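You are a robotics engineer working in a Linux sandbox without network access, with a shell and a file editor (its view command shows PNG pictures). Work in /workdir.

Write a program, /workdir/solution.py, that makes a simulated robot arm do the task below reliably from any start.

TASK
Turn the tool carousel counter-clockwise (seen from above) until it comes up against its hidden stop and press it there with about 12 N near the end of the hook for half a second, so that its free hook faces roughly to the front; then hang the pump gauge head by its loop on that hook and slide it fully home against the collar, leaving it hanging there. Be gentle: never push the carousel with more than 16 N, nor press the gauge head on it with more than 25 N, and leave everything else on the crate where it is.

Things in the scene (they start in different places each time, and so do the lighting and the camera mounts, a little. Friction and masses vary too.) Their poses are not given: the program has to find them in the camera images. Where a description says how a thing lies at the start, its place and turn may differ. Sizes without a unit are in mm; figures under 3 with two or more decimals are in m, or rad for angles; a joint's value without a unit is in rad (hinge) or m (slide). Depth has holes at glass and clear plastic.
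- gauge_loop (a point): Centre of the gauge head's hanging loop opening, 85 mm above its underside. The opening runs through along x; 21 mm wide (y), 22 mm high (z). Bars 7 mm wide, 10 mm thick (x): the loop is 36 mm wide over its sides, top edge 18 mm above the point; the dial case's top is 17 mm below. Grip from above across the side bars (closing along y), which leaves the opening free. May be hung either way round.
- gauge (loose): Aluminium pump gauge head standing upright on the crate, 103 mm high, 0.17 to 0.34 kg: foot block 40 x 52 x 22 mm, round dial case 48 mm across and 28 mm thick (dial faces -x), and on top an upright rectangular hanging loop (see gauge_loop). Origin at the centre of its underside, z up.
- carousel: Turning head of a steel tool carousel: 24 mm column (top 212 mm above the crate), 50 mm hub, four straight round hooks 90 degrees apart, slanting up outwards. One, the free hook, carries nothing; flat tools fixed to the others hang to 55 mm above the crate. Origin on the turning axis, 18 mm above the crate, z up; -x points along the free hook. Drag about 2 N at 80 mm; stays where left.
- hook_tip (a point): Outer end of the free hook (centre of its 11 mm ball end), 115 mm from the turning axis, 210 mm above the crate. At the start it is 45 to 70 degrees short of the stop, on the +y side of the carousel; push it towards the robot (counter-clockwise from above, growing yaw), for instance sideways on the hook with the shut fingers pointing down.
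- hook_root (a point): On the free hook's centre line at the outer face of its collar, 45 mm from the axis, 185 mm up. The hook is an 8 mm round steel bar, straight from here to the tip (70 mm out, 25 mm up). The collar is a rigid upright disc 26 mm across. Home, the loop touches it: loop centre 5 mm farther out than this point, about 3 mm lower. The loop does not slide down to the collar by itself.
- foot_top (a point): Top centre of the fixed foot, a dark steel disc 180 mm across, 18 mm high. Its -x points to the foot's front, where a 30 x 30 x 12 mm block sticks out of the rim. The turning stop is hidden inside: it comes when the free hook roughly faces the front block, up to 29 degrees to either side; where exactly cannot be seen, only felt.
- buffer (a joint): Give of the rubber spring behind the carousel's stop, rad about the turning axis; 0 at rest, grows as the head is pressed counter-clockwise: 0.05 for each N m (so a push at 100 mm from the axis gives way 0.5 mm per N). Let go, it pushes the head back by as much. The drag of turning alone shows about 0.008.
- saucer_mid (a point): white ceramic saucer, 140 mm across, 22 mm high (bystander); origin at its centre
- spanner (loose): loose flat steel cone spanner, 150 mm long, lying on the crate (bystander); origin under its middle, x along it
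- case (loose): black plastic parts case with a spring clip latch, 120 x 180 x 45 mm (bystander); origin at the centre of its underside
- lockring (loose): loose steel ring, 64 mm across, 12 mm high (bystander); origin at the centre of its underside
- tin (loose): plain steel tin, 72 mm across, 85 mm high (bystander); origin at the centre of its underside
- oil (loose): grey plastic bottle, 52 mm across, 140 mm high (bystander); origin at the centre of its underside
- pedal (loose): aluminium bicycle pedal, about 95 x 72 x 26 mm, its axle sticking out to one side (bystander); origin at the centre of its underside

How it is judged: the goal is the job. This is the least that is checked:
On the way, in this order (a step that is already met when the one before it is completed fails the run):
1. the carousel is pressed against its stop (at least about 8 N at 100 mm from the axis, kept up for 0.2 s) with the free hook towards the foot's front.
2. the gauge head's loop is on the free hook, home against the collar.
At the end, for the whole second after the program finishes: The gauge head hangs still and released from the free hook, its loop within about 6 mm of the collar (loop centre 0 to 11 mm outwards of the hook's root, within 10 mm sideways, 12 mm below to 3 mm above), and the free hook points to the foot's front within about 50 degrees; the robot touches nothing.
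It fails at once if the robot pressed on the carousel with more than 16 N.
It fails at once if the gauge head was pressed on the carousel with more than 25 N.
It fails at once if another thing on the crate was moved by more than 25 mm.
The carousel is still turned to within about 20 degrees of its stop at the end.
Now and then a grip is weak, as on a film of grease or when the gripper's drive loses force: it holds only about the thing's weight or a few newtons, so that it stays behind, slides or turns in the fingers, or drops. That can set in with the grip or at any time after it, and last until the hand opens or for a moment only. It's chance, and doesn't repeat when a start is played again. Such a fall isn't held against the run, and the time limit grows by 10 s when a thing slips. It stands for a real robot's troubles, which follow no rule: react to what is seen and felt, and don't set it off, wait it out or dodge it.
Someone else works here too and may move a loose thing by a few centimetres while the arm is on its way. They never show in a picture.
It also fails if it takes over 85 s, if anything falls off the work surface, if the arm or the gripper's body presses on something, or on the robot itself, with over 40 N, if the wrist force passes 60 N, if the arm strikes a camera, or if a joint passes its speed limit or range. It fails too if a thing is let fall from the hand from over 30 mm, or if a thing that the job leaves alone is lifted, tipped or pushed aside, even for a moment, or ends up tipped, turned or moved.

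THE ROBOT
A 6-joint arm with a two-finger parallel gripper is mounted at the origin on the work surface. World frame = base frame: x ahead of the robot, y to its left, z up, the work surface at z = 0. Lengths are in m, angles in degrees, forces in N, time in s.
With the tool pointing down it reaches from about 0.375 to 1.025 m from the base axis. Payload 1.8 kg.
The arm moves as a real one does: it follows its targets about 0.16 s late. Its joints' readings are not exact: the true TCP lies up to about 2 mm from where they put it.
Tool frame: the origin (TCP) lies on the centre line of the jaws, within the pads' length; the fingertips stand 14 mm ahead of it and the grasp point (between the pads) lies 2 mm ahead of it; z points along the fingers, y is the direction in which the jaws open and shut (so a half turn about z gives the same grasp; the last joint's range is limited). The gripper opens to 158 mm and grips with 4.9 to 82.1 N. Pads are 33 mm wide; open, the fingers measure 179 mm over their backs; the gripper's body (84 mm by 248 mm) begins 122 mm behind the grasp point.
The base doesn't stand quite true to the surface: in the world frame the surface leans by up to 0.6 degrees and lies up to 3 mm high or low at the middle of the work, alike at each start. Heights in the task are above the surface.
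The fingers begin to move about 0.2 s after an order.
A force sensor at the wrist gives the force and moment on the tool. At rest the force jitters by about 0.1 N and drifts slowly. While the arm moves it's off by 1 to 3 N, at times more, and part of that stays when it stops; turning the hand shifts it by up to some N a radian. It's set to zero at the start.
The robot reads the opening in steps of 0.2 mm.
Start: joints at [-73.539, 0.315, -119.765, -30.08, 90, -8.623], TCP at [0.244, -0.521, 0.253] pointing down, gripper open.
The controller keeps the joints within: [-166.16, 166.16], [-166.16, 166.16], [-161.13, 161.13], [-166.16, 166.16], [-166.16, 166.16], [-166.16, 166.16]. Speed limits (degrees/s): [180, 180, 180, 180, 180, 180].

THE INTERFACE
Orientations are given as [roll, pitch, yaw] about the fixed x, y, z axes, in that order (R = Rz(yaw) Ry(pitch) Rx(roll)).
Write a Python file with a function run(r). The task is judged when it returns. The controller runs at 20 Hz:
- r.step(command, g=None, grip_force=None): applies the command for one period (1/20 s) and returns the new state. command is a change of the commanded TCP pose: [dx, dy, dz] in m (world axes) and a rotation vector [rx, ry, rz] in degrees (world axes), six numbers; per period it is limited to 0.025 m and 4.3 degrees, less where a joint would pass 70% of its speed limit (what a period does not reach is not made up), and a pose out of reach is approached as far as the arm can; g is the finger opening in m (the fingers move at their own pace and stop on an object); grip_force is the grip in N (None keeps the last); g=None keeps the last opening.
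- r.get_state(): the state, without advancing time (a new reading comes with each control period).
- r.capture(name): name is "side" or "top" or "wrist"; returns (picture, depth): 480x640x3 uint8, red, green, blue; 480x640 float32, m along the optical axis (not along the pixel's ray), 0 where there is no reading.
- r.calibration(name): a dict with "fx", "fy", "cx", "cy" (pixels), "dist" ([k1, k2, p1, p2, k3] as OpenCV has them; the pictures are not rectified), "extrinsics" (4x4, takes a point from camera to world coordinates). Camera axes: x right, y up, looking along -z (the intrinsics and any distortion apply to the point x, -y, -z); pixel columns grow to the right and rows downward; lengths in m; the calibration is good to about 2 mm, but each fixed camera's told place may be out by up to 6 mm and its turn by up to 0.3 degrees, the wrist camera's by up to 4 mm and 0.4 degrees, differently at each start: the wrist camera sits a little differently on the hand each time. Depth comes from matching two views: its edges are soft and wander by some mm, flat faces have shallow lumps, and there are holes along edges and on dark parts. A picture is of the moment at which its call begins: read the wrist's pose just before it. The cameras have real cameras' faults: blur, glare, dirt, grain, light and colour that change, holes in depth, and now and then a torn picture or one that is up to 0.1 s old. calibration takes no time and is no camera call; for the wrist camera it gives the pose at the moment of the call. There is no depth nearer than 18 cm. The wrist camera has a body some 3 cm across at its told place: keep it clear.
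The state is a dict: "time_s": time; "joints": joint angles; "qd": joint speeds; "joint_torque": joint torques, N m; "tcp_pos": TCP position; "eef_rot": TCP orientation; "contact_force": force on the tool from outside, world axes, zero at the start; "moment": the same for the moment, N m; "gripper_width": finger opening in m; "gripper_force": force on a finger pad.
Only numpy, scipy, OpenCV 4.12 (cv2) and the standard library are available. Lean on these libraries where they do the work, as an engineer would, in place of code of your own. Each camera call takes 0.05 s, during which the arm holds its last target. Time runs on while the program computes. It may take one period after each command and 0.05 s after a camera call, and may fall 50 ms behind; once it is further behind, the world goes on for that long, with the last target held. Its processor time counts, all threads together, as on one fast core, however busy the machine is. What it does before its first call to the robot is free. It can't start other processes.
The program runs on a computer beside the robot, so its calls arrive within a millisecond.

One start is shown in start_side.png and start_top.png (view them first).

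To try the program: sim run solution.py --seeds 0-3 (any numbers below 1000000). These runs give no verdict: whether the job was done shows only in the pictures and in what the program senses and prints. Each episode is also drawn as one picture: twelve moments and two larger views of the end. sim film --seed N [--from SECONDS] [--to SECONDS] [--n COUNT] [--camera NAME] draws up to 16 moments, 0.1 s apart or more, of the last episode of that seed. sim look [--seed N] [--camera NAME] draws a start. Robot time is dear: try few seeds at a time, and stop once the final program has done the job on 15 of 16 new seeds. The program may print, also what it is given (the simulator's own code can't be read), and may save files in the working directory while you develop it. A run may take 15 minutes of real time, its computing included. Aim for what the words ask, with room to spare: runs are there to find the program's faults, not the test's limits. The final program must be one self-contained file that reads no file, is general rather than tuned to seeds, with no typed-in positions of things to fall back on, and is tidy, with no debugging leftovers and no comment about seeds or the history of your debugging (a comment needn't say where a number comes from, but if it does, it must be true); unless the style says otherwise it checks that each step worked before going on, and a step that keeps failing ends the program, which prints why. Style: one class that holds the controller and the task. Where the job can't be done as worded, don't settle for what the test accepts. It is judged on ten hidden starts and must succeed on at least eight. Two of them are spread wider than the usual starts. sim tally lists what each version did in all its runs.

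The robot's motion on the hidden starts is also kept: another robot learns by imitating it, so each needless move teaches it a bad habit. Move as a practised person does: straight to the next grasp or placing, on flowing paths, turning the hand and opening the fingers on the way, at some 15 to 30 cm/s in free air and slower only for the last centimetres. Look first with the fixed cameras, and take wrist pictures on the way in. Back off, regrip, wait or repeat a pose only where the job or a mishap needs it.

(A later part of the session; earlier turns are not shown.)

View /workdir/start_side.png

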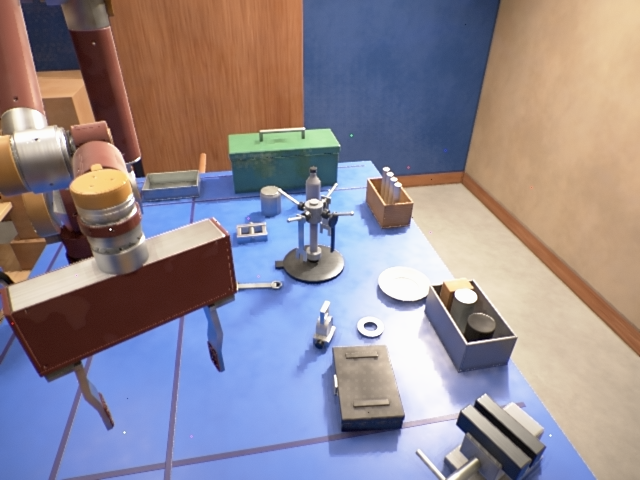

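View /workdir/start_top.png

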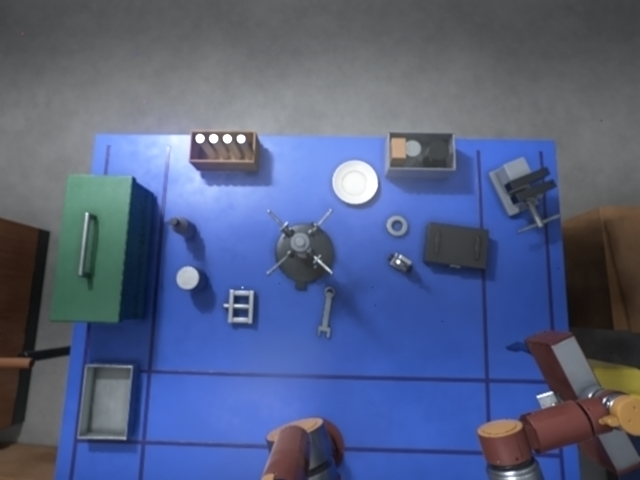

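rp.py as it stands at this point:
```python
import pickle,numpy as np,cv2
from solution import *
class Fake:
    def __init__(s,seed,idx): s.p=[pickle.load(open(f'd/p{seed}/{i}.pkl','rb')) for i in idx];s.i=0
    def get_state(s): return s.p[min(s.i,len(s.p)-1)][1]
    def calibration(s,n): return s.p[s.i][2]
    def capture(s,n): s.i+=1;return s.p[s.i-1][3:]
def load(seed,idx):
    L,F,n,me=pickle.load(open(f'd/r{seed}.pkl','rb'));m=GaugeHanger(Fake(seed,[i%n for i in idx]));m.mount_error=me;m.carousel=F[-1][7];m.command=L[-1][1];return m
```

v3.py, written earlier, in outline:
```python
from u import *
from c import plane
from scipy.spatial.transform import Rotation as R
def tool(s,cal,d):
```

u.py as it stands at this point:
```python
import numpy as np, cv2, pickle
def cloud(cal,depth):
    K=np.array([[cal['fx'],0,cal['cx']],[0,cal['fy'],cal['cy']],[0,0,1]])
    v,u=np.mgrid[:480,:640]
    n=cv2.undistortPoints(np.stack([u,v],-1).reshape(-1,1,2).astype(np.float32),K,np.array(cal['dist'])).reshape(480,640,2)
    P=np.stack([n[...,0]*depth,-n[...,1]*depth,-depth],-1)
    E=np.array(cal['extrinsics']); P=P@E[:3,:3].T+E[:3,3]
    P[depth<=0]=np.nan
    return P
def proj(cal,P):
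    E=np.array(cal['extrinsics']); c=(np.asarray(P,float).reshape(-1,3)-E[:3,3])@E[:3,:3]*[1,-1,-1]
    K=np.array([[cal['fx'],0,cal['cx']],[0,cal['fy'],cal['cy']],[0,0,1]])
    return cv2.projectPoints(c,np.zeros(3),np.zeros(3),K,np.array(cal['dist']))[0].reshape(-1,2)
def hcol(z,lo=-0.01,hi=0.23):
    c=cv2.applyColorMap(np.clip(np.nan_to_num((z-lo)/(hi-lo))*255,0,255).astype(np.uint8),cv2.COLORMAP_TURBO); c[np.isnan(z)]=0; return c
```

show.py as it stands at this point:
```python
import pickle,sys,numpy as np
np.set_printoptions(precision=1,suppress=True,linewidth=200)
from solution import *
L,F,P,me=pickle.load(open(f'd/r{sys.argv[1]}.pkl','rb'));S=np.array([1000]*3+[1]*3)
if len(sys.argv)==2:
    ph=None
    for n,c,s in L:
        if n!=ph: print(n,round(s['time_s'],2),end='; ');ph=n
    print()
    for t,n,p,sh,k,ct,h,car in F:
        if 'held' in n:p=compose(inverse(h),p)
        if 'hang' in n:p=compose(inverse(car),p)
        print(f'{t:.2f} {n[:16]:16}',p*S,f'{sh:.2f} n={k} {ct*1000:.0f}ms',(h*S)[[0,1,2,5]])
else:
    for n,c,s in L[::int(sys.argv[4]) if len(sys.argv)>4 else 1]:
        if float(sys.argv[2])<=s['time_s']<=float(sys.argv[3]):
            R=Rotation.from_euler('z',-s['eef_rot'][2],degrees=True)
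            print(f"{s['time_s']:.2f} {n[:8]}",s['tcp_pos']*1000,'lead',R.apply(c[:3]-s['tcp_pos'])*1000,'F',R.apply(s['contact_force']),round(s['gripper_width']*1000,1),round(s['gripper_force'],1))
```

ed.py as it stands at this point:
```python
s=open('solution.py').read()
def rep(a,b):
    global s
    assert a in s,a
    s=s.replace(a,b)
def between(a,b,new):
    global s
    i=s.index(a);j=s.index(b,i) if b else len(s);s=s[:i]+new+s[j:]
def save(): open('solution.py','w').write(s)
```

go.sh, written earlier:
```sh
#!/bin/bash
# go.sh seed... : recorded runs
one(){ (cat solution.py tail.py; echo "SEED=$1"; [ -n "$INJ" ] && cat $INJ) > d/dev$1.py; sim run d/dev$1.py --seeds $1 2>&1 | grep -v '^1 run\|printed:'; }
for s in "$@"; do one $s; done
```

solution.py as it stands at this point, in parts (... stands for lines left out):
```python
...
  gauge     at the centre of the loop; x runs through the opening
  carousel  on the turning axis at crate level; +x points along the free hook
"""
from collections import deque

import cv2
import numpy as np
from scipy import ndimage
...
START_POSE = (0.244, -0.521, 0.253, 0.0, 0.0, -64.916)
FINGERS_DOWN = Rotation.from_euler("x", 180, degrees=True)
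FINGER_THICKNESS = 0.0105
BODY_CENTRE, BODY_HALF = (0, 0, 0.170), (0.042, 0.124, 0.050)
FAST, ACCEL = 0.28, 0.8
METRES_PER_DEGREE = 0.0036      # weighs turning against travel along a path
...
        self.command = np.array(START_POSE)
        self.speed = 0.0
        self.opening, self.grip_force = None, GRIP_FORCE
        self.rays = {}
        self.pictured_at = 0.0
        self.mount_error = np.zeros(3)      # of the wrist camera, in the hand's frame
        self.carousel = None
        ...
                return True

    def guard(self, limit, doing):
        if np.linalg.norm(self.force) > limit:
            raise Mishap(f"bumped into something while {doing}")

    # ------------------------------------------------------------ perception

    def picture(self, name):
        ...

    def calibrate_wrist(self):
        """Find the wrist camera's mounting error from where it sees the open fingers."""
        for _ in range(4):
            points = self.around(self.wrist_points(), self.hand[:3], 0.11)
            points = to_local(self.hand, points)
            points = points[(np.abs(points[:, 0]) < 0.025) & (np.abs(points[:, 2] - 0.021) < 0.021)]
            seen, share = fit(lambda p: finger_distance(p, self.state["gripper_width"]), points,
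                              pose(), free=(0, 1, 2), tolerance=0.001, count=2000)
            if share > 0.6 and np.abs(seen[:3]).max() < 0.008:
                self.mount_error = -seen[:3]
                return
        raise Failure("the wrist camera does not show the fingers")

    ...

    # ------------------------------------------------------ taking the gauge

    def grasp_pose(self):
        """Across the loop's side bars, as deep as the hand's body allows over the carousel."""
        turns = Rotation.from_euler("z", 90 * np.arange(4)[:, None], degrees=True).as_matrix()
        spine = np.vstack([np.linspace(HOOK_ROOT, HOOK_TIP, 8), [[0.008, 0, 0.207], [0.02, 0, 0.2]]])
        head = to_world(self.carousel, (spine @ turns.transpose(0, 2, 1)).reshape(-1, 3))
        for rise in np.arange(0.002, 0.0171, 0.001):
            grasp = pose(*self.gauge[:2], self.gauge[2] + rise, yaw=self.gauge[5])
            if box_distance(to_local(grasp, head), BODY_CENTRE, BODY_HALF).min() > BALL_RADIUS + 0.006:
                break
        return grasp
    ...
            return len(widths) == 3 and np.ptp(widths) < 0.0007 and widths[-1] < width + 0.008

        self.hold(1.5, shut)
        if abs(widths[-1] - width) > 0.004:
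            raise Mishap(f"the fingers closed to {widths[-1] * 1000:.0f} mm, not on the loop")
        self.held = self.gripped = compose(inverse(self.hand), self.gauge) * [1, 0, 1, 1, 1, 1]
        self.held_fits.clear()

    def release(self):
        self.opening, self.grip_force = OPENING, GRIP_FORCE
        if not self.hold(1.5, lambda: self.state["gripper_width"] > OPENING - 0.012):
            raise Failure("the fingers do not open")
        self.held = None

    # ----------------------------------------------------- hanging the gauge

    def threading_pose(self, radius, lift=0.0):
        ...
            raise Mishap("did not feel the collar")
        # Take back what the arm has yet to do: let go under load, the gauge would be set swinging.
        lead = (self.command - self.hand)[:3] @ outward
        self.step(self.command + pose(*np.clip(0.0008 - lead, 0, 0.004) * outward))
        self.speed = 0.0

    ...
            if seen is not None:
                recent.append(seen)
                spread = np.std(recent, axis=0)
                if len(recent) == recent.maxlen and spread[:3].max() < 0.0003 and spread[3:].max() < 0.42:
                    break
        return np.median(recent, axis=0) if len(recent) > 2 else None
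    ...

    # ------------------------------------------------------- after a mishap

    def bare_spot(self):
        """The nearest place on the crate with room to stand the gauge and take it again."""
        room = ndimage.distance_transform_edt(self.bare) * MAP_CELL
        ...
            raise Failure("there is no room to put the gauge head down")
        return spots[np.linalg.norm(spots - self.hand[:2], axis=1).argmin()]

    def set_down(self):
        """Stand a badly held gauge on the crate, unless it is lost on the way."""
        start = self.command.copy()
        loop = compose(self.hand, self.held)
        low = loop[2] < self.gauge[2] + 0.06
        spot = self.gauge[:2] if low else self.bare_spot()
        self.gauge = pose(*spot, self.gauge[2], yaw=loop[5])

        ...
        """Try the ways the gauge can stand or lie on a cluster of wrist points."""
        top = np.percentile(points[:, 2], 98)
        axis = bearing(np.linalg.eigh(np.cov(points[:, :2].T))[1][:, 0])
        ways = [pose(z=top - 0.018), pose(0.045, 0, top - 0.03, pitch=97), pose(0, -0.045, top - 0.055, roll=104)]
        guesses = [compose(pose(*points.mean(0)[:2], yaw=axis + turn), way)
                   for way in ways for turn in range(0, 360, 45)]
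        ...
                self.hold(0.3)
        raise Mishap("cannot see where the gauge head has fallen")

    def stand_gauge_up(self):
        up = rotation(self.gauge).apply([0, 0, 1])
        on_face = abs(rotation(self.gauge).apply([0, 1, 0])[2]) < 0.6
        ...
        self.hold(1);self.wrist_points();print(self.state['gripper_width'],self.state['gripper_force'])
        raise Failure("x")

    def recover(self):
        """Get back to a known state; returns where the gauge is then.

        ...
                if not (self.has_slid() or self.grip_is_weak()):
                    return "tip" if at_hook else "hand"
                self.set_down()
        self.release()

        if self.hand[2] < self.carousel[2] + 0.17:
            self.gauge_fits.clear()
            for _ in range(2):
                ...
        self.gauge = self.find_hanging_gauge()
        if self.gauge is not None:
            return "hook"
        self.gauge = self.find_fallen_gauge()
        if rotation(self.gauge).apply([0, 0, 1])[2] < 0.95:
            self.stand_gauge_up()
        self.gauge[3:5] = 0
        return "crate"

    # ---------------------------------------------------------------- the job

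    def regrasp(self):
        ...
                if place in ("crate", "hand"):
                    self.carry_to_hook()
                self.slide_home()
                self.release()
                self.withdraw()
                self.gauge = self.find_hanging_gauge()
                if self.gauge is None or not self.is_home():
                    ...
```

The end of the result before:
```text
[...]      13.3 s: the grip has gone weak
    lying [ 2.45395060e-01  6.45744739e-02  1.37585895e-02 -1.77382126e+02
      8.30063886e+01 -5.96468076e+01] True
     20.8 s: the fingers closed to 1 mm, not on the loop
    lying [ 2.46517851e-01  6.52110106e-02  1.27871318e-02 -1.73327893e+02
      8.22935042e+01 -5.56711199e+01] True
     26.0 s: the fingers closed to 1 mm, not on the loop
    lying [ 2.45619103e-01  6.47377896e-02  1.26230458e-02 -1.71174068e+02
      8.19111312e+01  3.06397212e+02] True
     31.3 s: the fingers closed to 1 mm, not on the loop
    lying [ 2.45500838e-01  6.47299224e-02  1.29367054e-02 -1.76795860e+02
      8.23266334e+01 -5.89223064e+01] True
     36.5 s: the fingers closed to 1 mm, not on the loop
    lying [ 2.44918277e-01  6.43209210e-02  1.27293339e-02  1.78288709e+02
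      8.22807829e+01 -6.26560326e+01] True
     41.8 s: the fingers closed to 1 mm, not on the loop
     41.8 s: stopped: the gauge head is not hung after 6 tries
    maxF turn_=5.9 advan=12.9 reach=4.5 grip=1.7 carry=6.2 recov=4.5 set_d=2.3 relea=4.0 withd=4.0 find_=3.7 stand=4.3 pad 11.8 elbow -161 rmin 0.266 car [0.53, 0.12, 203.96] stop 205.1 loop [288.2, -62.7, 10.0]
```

```bash
cd /workdir; python3 - <<'E'
from rp import *
from v3 import sc
rows=[]
for seed in (1,10,7,3):
    L,F,n,me=pickle.load(open(f'd/r{seed}.pkl','rb'))
    m=load(seed,[-2,-1] if seed in(1,10) else [-1,-1]);g=F[-1][2]
    P=m.wrist_points();up=rotation(g).apply([0,0,1]);f=pose(*g[:2],m.carousel[2],yaw=bearing(up));p=to_local(f,P)*1000;p=p[(abs(p[:,0]+35)<70)&(abs(p[:,1])<45)&(p[:,2]<100)]
    from u import proj
    u,v=proj(m.r.p[0][2],to_world(g,[0,0,-.04]))[0].astype(int)
    q=to_local(m.hand,m.wrist_points());q=to_local(m.hand,load(seed,[-1]).wrist_points())*1000;q=q[(abs(q[:,0])<100)&(abs(q[:,1])<45)&(q[:,2]>-100)]
    im=np.pad(m.r.p[0][3],((50,50),(50,50),(0,0)))
    rows.append(np.hstack([cv2.resize(im[v+5:v+95,u+5:u+95,::-1],(360,360)),sc(p[:,0],-p[:,2],p[:,1],(-110,40,-100,20),3),sc(q[:,0],-q[:,2],q[:,1],(-80,80,-20,100),3),cv2.resize(m.r.p[1][3][170:340,235:405,::-1],(360,360))]))
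    print(seed,F[-1][3])
cv2.imwrite('d/f.png',np.vstack(rows))
E
python3 show.py 7 15.4 17
```

View /workdir/d/f.png

```text
1 0.876
10 0.846
7 0.894
3 0.916
15.43 stand_ga [443.9 168.3 113.7] lead [-11.9   0.2 -26.3] F [-1.7  0.9 -1. ] 61.9 0.0
15.47 stand_ga [442.6 171.2 102.4] lead [ -9.   -1.1 -23.8] F [-2.4  1.6 -1.8] 61.9 0.0
15.53 stand_ga [442.  172.8  92.2] lead [ -7.4  -1.9 -21.5] F [-1.8 -0.8 -1.2] 61.9 0.0
15.57 stand_ga [441.9 173.8  83.1] lead [ -6.6  -2.5 -20.2] F [-1.1 -1.7 -1.2] 61.9 0.0
15.62 stand_ga [442.  174.3  74.9] lead [ -6.3  -3.  -18.6] F [-0.1 -1.  -1.5] 61.9 0.0
15.68 stand_ga [442.  174.4  67.3] lead [ -6.2  -3.2 -16.1] F [-0.6 -0.5 -1.5] 61.9 0.0
15.72 stand_ga [441.8 174.4  60.8] lead [ -6.   -3.  -12.9] F [ 1.6  0.6 -2.4] 61.9 0.0
15.78 stand_ga [441.7 174.5  55.6] lead [ -6.   -3.  -11.3] F [ 1.   0.4 -0.5] 61.9 0.0
15.82 stand_ga [442.1 174.6  51.5] lead [ -6.1  -3.4 -10.6] F [ 0.6 -0.3 -1. ] 61.9 0.0
15.88 stand_ga [442.5 174.7  47.9] lead [ -6.4  -3.7 -10.1] F [-0.3  0.4  0.3] 61.9 0.0
15.93 stand_ga [442.8 174.8  44.5] lead [-6.4 -4.  -9.9] F [-0.3 -0.4 -0.3] 61.9 0.0
15.97 stand_ga [442.2 175.1  40.9] lead [-5.8 -3.8 -9.4] F [-1.2 -0.6  0.7] 61.9 0.0
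16.02 stand_ga [443.7 175.7  39.5] lead [ -6.4  -5.3 -11. ] F [-4.2 -8.7 21.8] 61.9 10.7
16.07 stand_ga [447.  176.9  39. ] lead [ -7.8  -8.5 -13.5] F [ -4.3 -10.1  35.4] 61.9 17.9
16.12 stand_ga [450.1 177.8  38.5] lead [ -9.2 -11.4 -16. ] F [ -5.6 -10.8  45.1] 61.9 22.4
16.18 stand_ga [452.9 178.8  38.1] lead [-10.5 -14.1 -18.6] F [ -7.1 -14.2  56.1] 61.9 27.7
16.23 grip [455.7 180.8  37.8] lead [-10.9 -17.5 -19.3] F [ -7.8 -12.9  61.8] 56.0 31.5
```

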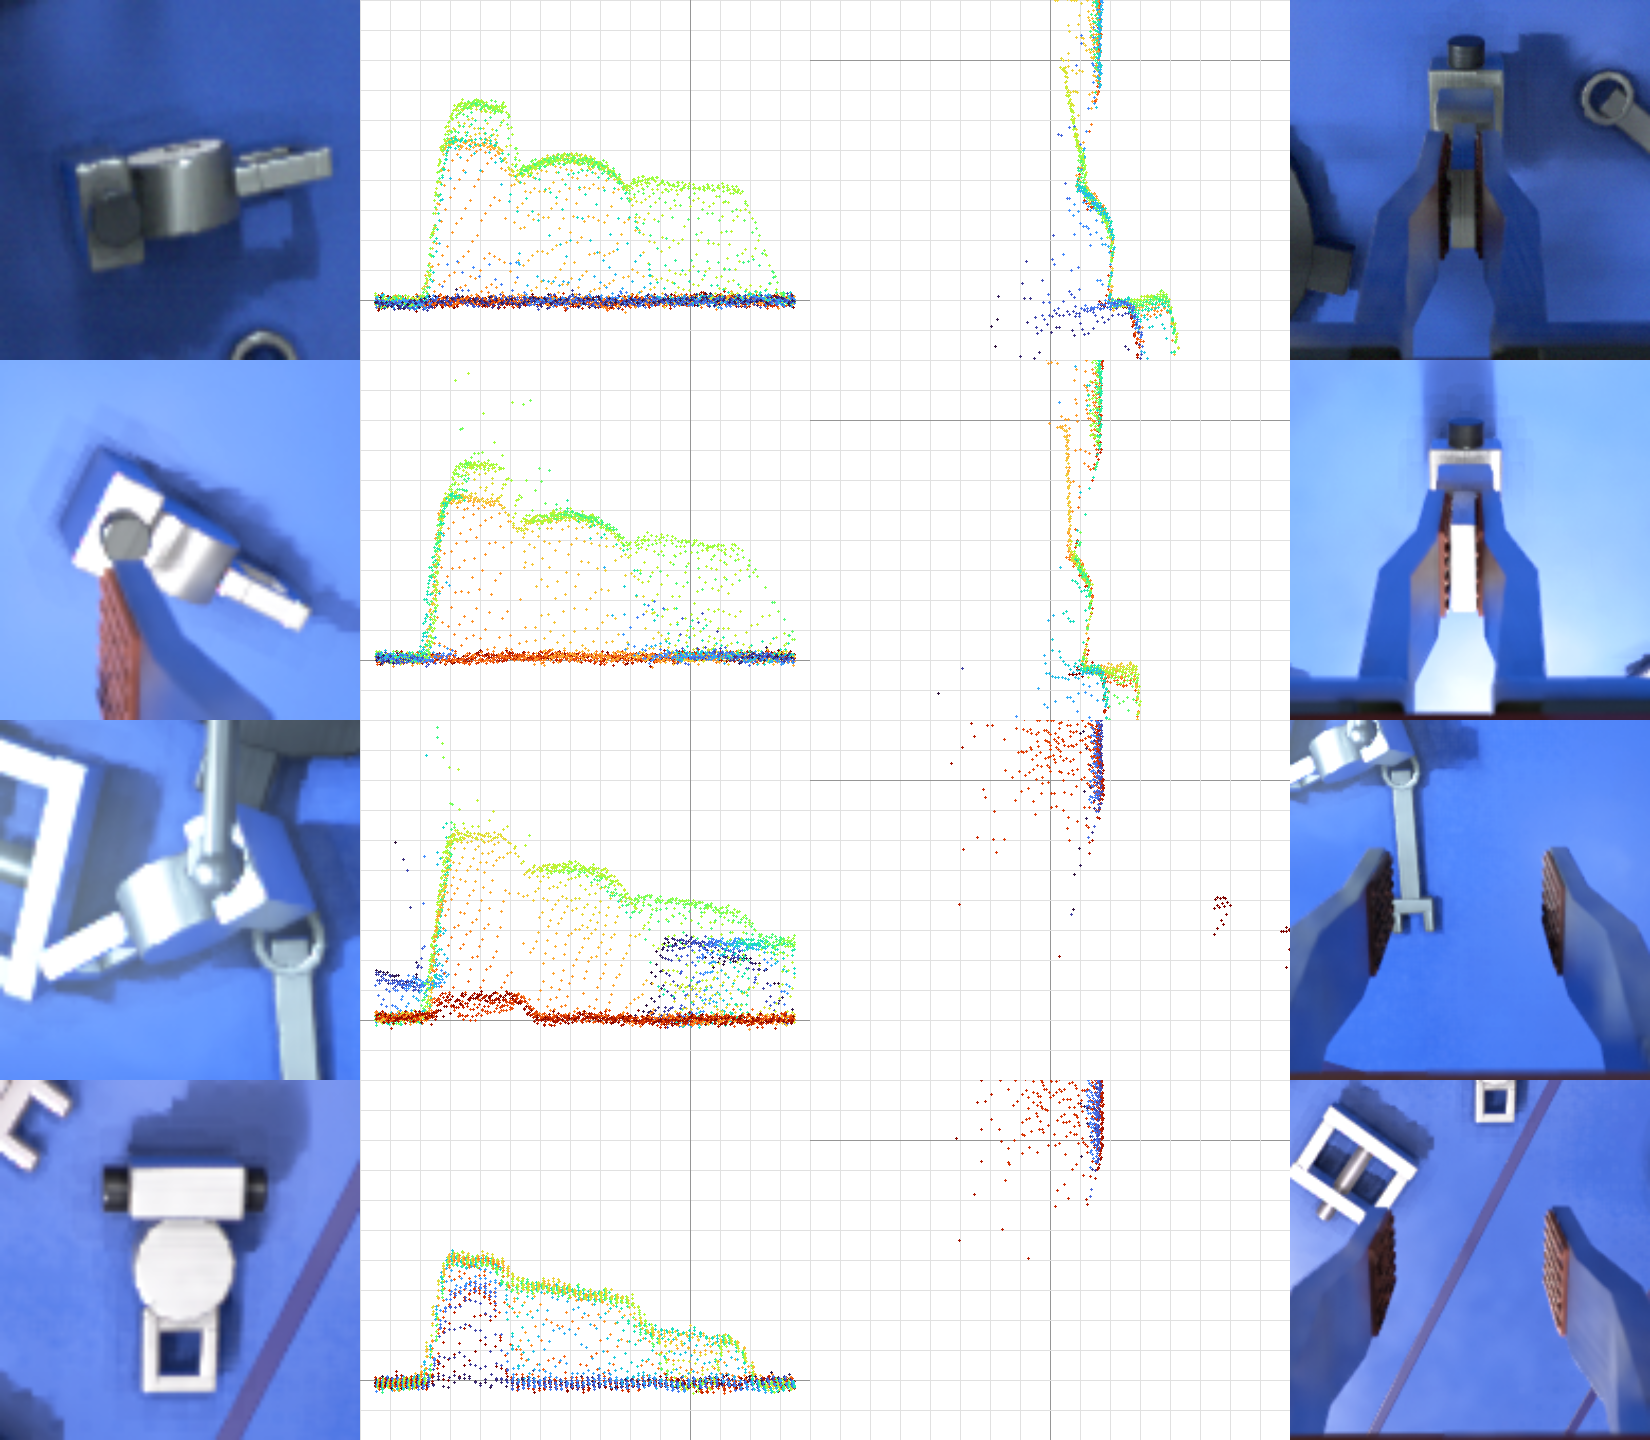

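```bash
cd /workdir; python3 - <<'E'
from ed import *
between("    def stand_gauge_up","    def recover",'''    def obstacles(self):
        """Points on everything but the gauge that the hand could meet low over the crate."""
        crate = [0, 0, self.carousel[2]]
        seen = self.around(self.wrist_points(), self.gauge[:2], 0.16)
        seen = seen[gauge_distance(to_local(self.gauge, seen)) > 0.004] - crate
        seen = seen[(seen[:, 2] > 0.008) & (seen[:, 2] < 1.5 * self.known_heights[map_cells(seen)])]
        mapped = np.dstack([MAP_XY, self.known_heights])[::2, ::2].reshape(-1, 3)
        far = np.linalg.norm(mapped[:, :2] - self.gauge[:2], axis=1) > 0.16
        mapped = mapped[mapped[:, 2] > np.where(far, 0.012, 0.04)]
        return np.vstack([seen[::3] + crate, mapped + crate, self.carousel_skeleton()])

    @staticmethod
    def can_pass(poses, opening, obstacles):
        """Whether the arm can take the hand through these poses without touching anything."""
        for hand in np.vstack([np.linspace(a, b, 6) for a, b in zip(poses, poses[1:])]):
            wrist = to_world(hand, [0, 0, WRIST_HEIGHT])
            if np.hypot(*wrist[:2]) < MIN_REACH or abs(hand[5] - bearing(wrist)) > 145:
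                return False
            p = to_local(hand, obstacles)
            fingers = ((0, 0, 0.056), (0.0165, opening / 2 + FINGER_THICKNESS, 0.07))
            if (np.sum(box_distance(p, *fingers) < 0.002) > 1
                    or min(box_distance(p, *BODY_BOX).min(), box_distance(p, *CAMERA_BOX).min()) < 0.008):
                return False
        return True

    def above(self, hand):
        return hand * [1, 1, 0, 1, 1, 1] + pose(z=self.carousel[2] + CLEAR_HEIGHT)

    def take_lying_gauge(self, grasp, width):
        self.opening = width + 0.022
        self.travel(lambda: [(self.above(grasp), FAST, 0.03), (grasp + pose(z=0.04), 0.2, 0), (grasp, 0.05, 0)],
                    lambda: self.guard(9, "reaching for the fallen gauge head"))
        self.grip(width)
        self.held = None

    def put_down_by_feel(self, via, lowest):
        self.travel(lambda: [(hand, 0.12, 0.02) for hand in via],
                    lambda: self.guard(12, "moving the fallen gauge head"), end_speed=0.025)
        self.travel(lambda: [(lowest, 0.025, 0)], lambda: min(self.forces[-1][2], self.forces[-2][2]) > 0.5)
        self.release(self.state["gripper_width"] + 0.026)
        self.withdraw()

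    def stand_gauge_up(self):
        """Pinch the lying gauge's loop lightly and lift, so that it swings upright, then stand it.

        Where the hand cannot get at the loop, move the gauge into the open instead.
        """
        obstacles, crate = self.obstacles(), self.carousel[2]
        _, across, up = rotation(self.gauge).as_matrix().T
        on_face = abs(across[2]) < 0.6
        loop_width, dial_width = (LOOP_WIDTH, 0.048) if on_face else (0.010, 0.028)
        radial = bearing(self.gauge)
        dial, middle = to_world(self.gauge, [[0, 0, -0.038], [0, 0, -0.0335]])
        pinch = pose(*to_world(self.gauge, [0, 0, 0.021])[:2], max(crate + 0.0175, self.gauge[2] - 0.004),
                     yaw=radial + wrap(bearing(up) - radial, 180))

        def can_pinch(shift):
            return self.can_pass([pinch + shift, self.above(pinch + shift)], loop_width + 0.022, obstacles)

        if can_pinch(pose()):
            lifted = pinch + pose(*-0.04 * up[:2], 0.12)
            spot = pose(*self.bare_spots(lifted)[0], crate + 0.12, yaw=pinch[5])
            if not self.can_pass([pinch, lifted], loop_width, obstacles):
                lifted[:2] = pinch[:2]
            clearance = pose(z=min(np.linalg.norm(spot[:2] - lifted[:2]), 0.03))
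            self.grip_force = self.pinch_force
            self.pinch_force += 1.5             # firmer, should this pinch not hold
            self.take_lying_gauge(pinch, loop_width)
            return self.put_down_by_feel([lifted + clearance, spot + clearance + pose(z=0.015), spot],
                                         spot - pose(z=0.035))

        holds = [(dial, 0, dial_width, max(0.004, dial[2] - crate - 0.012)), (middle, 90, 0.103, 0.004)]
        for pitch, (point, turn, width, floor), half in product((0, 15, -15, 30, -30), holds, (0, 180)):
            lean = np.radians(abs(pitch))
            yaw = radial + wrap(wrap(bearing(up) + turn - radial, 180) + half)
            grasp = pose(*point[:2], crate + floor + 0.014 * np.cos(lean) + 0.0165 * np.sin(lean), 0, pitch, yaw)
            if not self.can_pass([grasp, self.above(grasp)], width + 0.022, obstacles):
                continue
            for spot in self.bare_spots(middle, room=0.075, keep_out=0.22)[:600:15]:
                shift = pose(*spot - middle[:2])
                via = [grasp + pose(z=0.05), grasp + shift + pose(z=0.05), grasp + shift + pose(z=0.008)]
                if can_pinch(shift) and self.can_pass(via, width, obstacles):
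                    self.take_lying_gauge(grasp, width)
                    return self.put_down_by_feel(via, grasp + shift - pose(z=floor - 0.002))
        raise Failure("the gauge head has fallen where the hand cannot get at it")

''')
between("        self.gauge = self.find_fallen_gauge()","    # ---------------------------------------------------------------- the job",'''        for _ in range(4):
            self.gauge = self.find_fallen_gauge()
            if rotation(self.gauge).apply([0, 0, 1])[2] > 0.95:
                return "crate"
            self.say("the gauge head lies toppled")
            self.stand_gauge_up()
        raise Mishap("the gauge head does not stand up")

''')
rep("from collections import deque\n","from collections import deque\nfrom itertools import product\n")
rep("BODY_CENTRE, BODY_HALF = (0, 0, 0.170), (0.042, 0.124, 0.050)","BODY_BOX = (0, 0, 0.180), (0.042, 0.124, 0.060)         # centre and half sizes in the hand's frame\nCAMERA_BOX = (0.080, 0, 0.216), (0.020, 0.020, 0.020)\nWRIST_HEIGHT, MIN_REACH = 0.30, 0.375")
rep("BODY_CENTRE, BODY_HALF)","*BODY_BOX)")
between("    def grasp_pose","        for rise in",'''    def carousel_skeleton(self):
        """Points within about a bar's radius of the carousel's hooks, hub, column and tools."""
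        hook = np.vstack([np.linspace(HOOK_ROOT, HOOK_TIP, 15), [[0.008, 0, 0.207]],
                          np.linspace([0.02, 0, 0.03], [0.02, 0, 0.2], 12)])
        tool = np.array(list(product([0.06], [-0.02, 0, 0.02], np.linspace(0.06, 0.19, 10))))
        quarters = [to_world(self.carousel + pose(yaw=yaw), np.vstack([hook, tool]) if yaw else hook)
                    for yaw in (0, 90, 180, 270)]
        return np.vstack(quarters)

    def grasp_pose(self):
        """Across the loop's side bars, as deep as the hand's body allows over the carousel."""
        head = self.carousel_skeleton()
''')
between("    def bare_spot","    def set_down",'''    def bare_spots(self, near, room=0.055, keep_out=CLEAR_RADIUS):
        """Places on the crate with room to put the gauge and take it again, nearest first."""
        reach = np.linalg.norm(MAP_XY, axis=-1)
        spots = MAP_XY[(ndimage.distance_transform_edt(self.bare) * MAP_CELL > room)
                       & (reach > MIN_REACH + 0.02) & (reach < 0.8)
                       & (np.linalg.norm(MAP_XY - self.carousel[:2], axis=-1) > keep_out)]
        if not len(spots):
            raise Failure("there is no room to put the gauge head down")
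        return spots[np.linalg.norm(spots - near[:2], axis=1).argsort()]

''')
rep("self.bare_spot()","self.bare_spots(loop)[0]")
between("    def release","    # ----------------------------------------------------- hanging",'''    def release(self, opening=OPENING):
        self.opening, self.grip_force = opening, GRIP_FORCE
        if not self.hold(1.5, lambda: self.state["gripper_width"] > opening - 0.012):
            raise Failure("the fingers do not open")
        self.held = None

''')
rep("""        self.release()

        if self.hand[2] < self.carousel[2] + 0.17:""","""        on_crate = self.hand[2] < self.carousel[2] + 0.06
        self.release(self.opening or (self.state["gripper_width"] + 0.022 if on_crate else OPENING))

        if not on_crate and self.hand[2] < self.carousel[2] + 0.17 and abs(self.gauge[2] - LOOP_HEIGHT) < 0.03:""")
rep('''        if np.linalg.norm(self.force) > limit:
''','''        if np.linalg.norm(self.force) > limit:
            for target in np.linspace(self.command, self.hand + pose(*0.0003 * self.force), 4)[1:]:
                self.step(target)
''')
rep("pose(0, -0.045, top - 0.055, roll=104)","pose(0, -0.045, top - 0.044, roll=95)")
rep("if abs(widths[-1] - width) > 0.004:","if abs(widths[-1] - width) > 0.005:")
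rep("mm, not on the loop","mm, not on the gauge head")
rep("        self.rays = {}\n","        self.pinch_force = 5.5\n        self.rays = {}\n")
rep("spread[3:].max() < 0.42","spread[3:].max() < 0.5");rep("spread[:3].max() < 0.0003 ","spread[:3].max() < 0.00035 ")
rep("0.0008 - lead","0.0003 - lead")
save()
E
cat > go2.sh <<'E'
./go.sh "$@" | cut -c1-330 | sed 's/(forces smoothed.*limit)//'
E
INJ=inj_drop.py bash go2.sh 1 7 10 3 0 5
```

```text
seed 1: ran (49.49 s, 1.59 s of it while the program computed)
  peaks : {'wrist_N': 37.52, 'joint_speed': 0.49}
      8.6 s: pressed the stop with 11.2 N after turning 56 degrees
     13.2 s: the grip has gone weak
     14.8 s: the gauge head lies toppled
     22.9 s: the gauge head lies toppled
     30.5 s: the gauge head lies toppled
     40.1 s: the grip has gone weak
     48.0 s: done: the loop hangs 1.4 mm from the collar
    maxF turn_=6.0 advan=13.7 reach=5.6 grip=3.5 carry=7.9 recov=6.7 set_d=2.1 relea=38.8 withd=4.2 take_=4.0 put_d=20.0 regra=1.4 slide=3.6 pad 11.7 elbow -147 rmin 0.445 car [0.69, 0.17, 180.24] stop 180.3 loop [51.4, -0.9, 180.9]
seed 7: ran (15.74 s, 0.39 s of it while the program computed)
  peaks : {'wrist_N': 12.29, 'joint_speed': 0.27}
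      8.2 s: pressed the stop with 12.1 N after turning 53 degrees
     12.5 s: the grip has gone weak
     14.0 s: the gauge head lies toppled
     14.4 s: stopped: there is no room to put the gauge head down
    maxF turn_=6.2 advan=13.0 reach=6.5 grip=3.3 carry=6.8 recov=4.0 set_d=1.8 relea=2.9 withd=4.0 pad 12.1 elbow -136 rmin 0.43 car [0.63, 0.12, 195.58] stop 197.6 loop [173.4, -87.9, 20.5]
seed 10: ran (32.41 s, 0.96 s of it while the program computed)
  peaks : {'wrist_N': 36.53, 'joint_speed': 0.42}
      8.7 s: pressed the stop with 12.0 N after turning 60 degrees
     12.8 s: the grip has gone weak
     14.6 s: the gauge head lies toppled
     30.9 s: done: the loop hangs 0.8 mm from the collar
    maxF turn_=5.7 advan=12.0 reach=5.1 grip=3.2 carry=7.4 recov=3.9 set_d=1.8 relea=38.0 withd=3.7 take_=3.9 put_d=11.6 slide=4.0 pad 11.8 elbow -148 rmin 0.433 car [0.61, 0.08, 195.76] stop 196.4 loop [50.8, -0.0, 181.2]
seed 3: ran (19.7 s, 0.8 s of it while the program computed)
  peaks : {'wrist_N': 11.88, 'joint_speed': 0.31}; upsets: ['gauge was moved 25 mm at 9.8 s']
      8.8 s: pressed the stop with 11.3 N after turning 68 degrees
     13.3 s: the grip has gone weak
     17.9 s: the gauge head lies toppled
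     18.3 s: stopped: the gauge head has fallen where the hand cannot get at it
    maxF turn_=5.9 advan=12.9 reach=4.5 grip=1.7 carry=6.2 recov=4.5 set_d=2.3 relea=4.0 withd=3.1 find_=4.0 pad 11.8 elbow -142 rmin 0.361 car [0.53, 0.12, 203.95] stop 205.1 loop [287.4, -62.4, 12.0]
seed 0: ran (31.2 s, 1.25 s of it while the program computed)
  peaks : {'wrist_N': 40.48, 'joint_speed': 0.42}
      8.3 s: pressed the stop with 11.7 N after turning 57 degrees
     12.7 s: the grip has gone weak
     15.7 s: the gauge head lies toppled
     29.7 s: done: the loop hangs 1.6 mm from the collar
    maxF turn_=6.0 advan=12.1 reach=6.0 grip=4.2 carry=7.8 recov=4.3 set_d=1.2 relea=42.5 withd=4.8 find_=3.4 take_=4.3 put_d=13.6 slide=4.7 pad 11.6 elbow -158 rmin 0.378 car [0.69, -0.0, 187.86] stop 188.5 loop [51.6, -0.0, 180.8]
seed 5: ran (38.28 s, 1.18 s of it while the program computed)
  peaks : {'wrist_N': 32.45, 'joint_speed': 0.54}
      9.2 s: pressed the stop with 11.7 N after turning 69 degrees
     13.3 s: the grip has gone weak
     14.7 s: the gauge head lies toppled
     22.3 s: the gauge head lies toppled
     36.8 s: done: the loop hangs 0.7 mm from the collar
    maxF turn_=5.5 advan=12.8 reach=5.0 grip=3.7 carry=7.5 recov=4.2 set_d=1.3 relea=32.8 withd=4.4 take_=4.9 put_d=12.1 slide=3.4 pad 12.1 elbow -157 rmin 0.378 car [0.63, 0.05, 151.41] stop 152.5 loop [50.7, 0.1, 180.8]
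```

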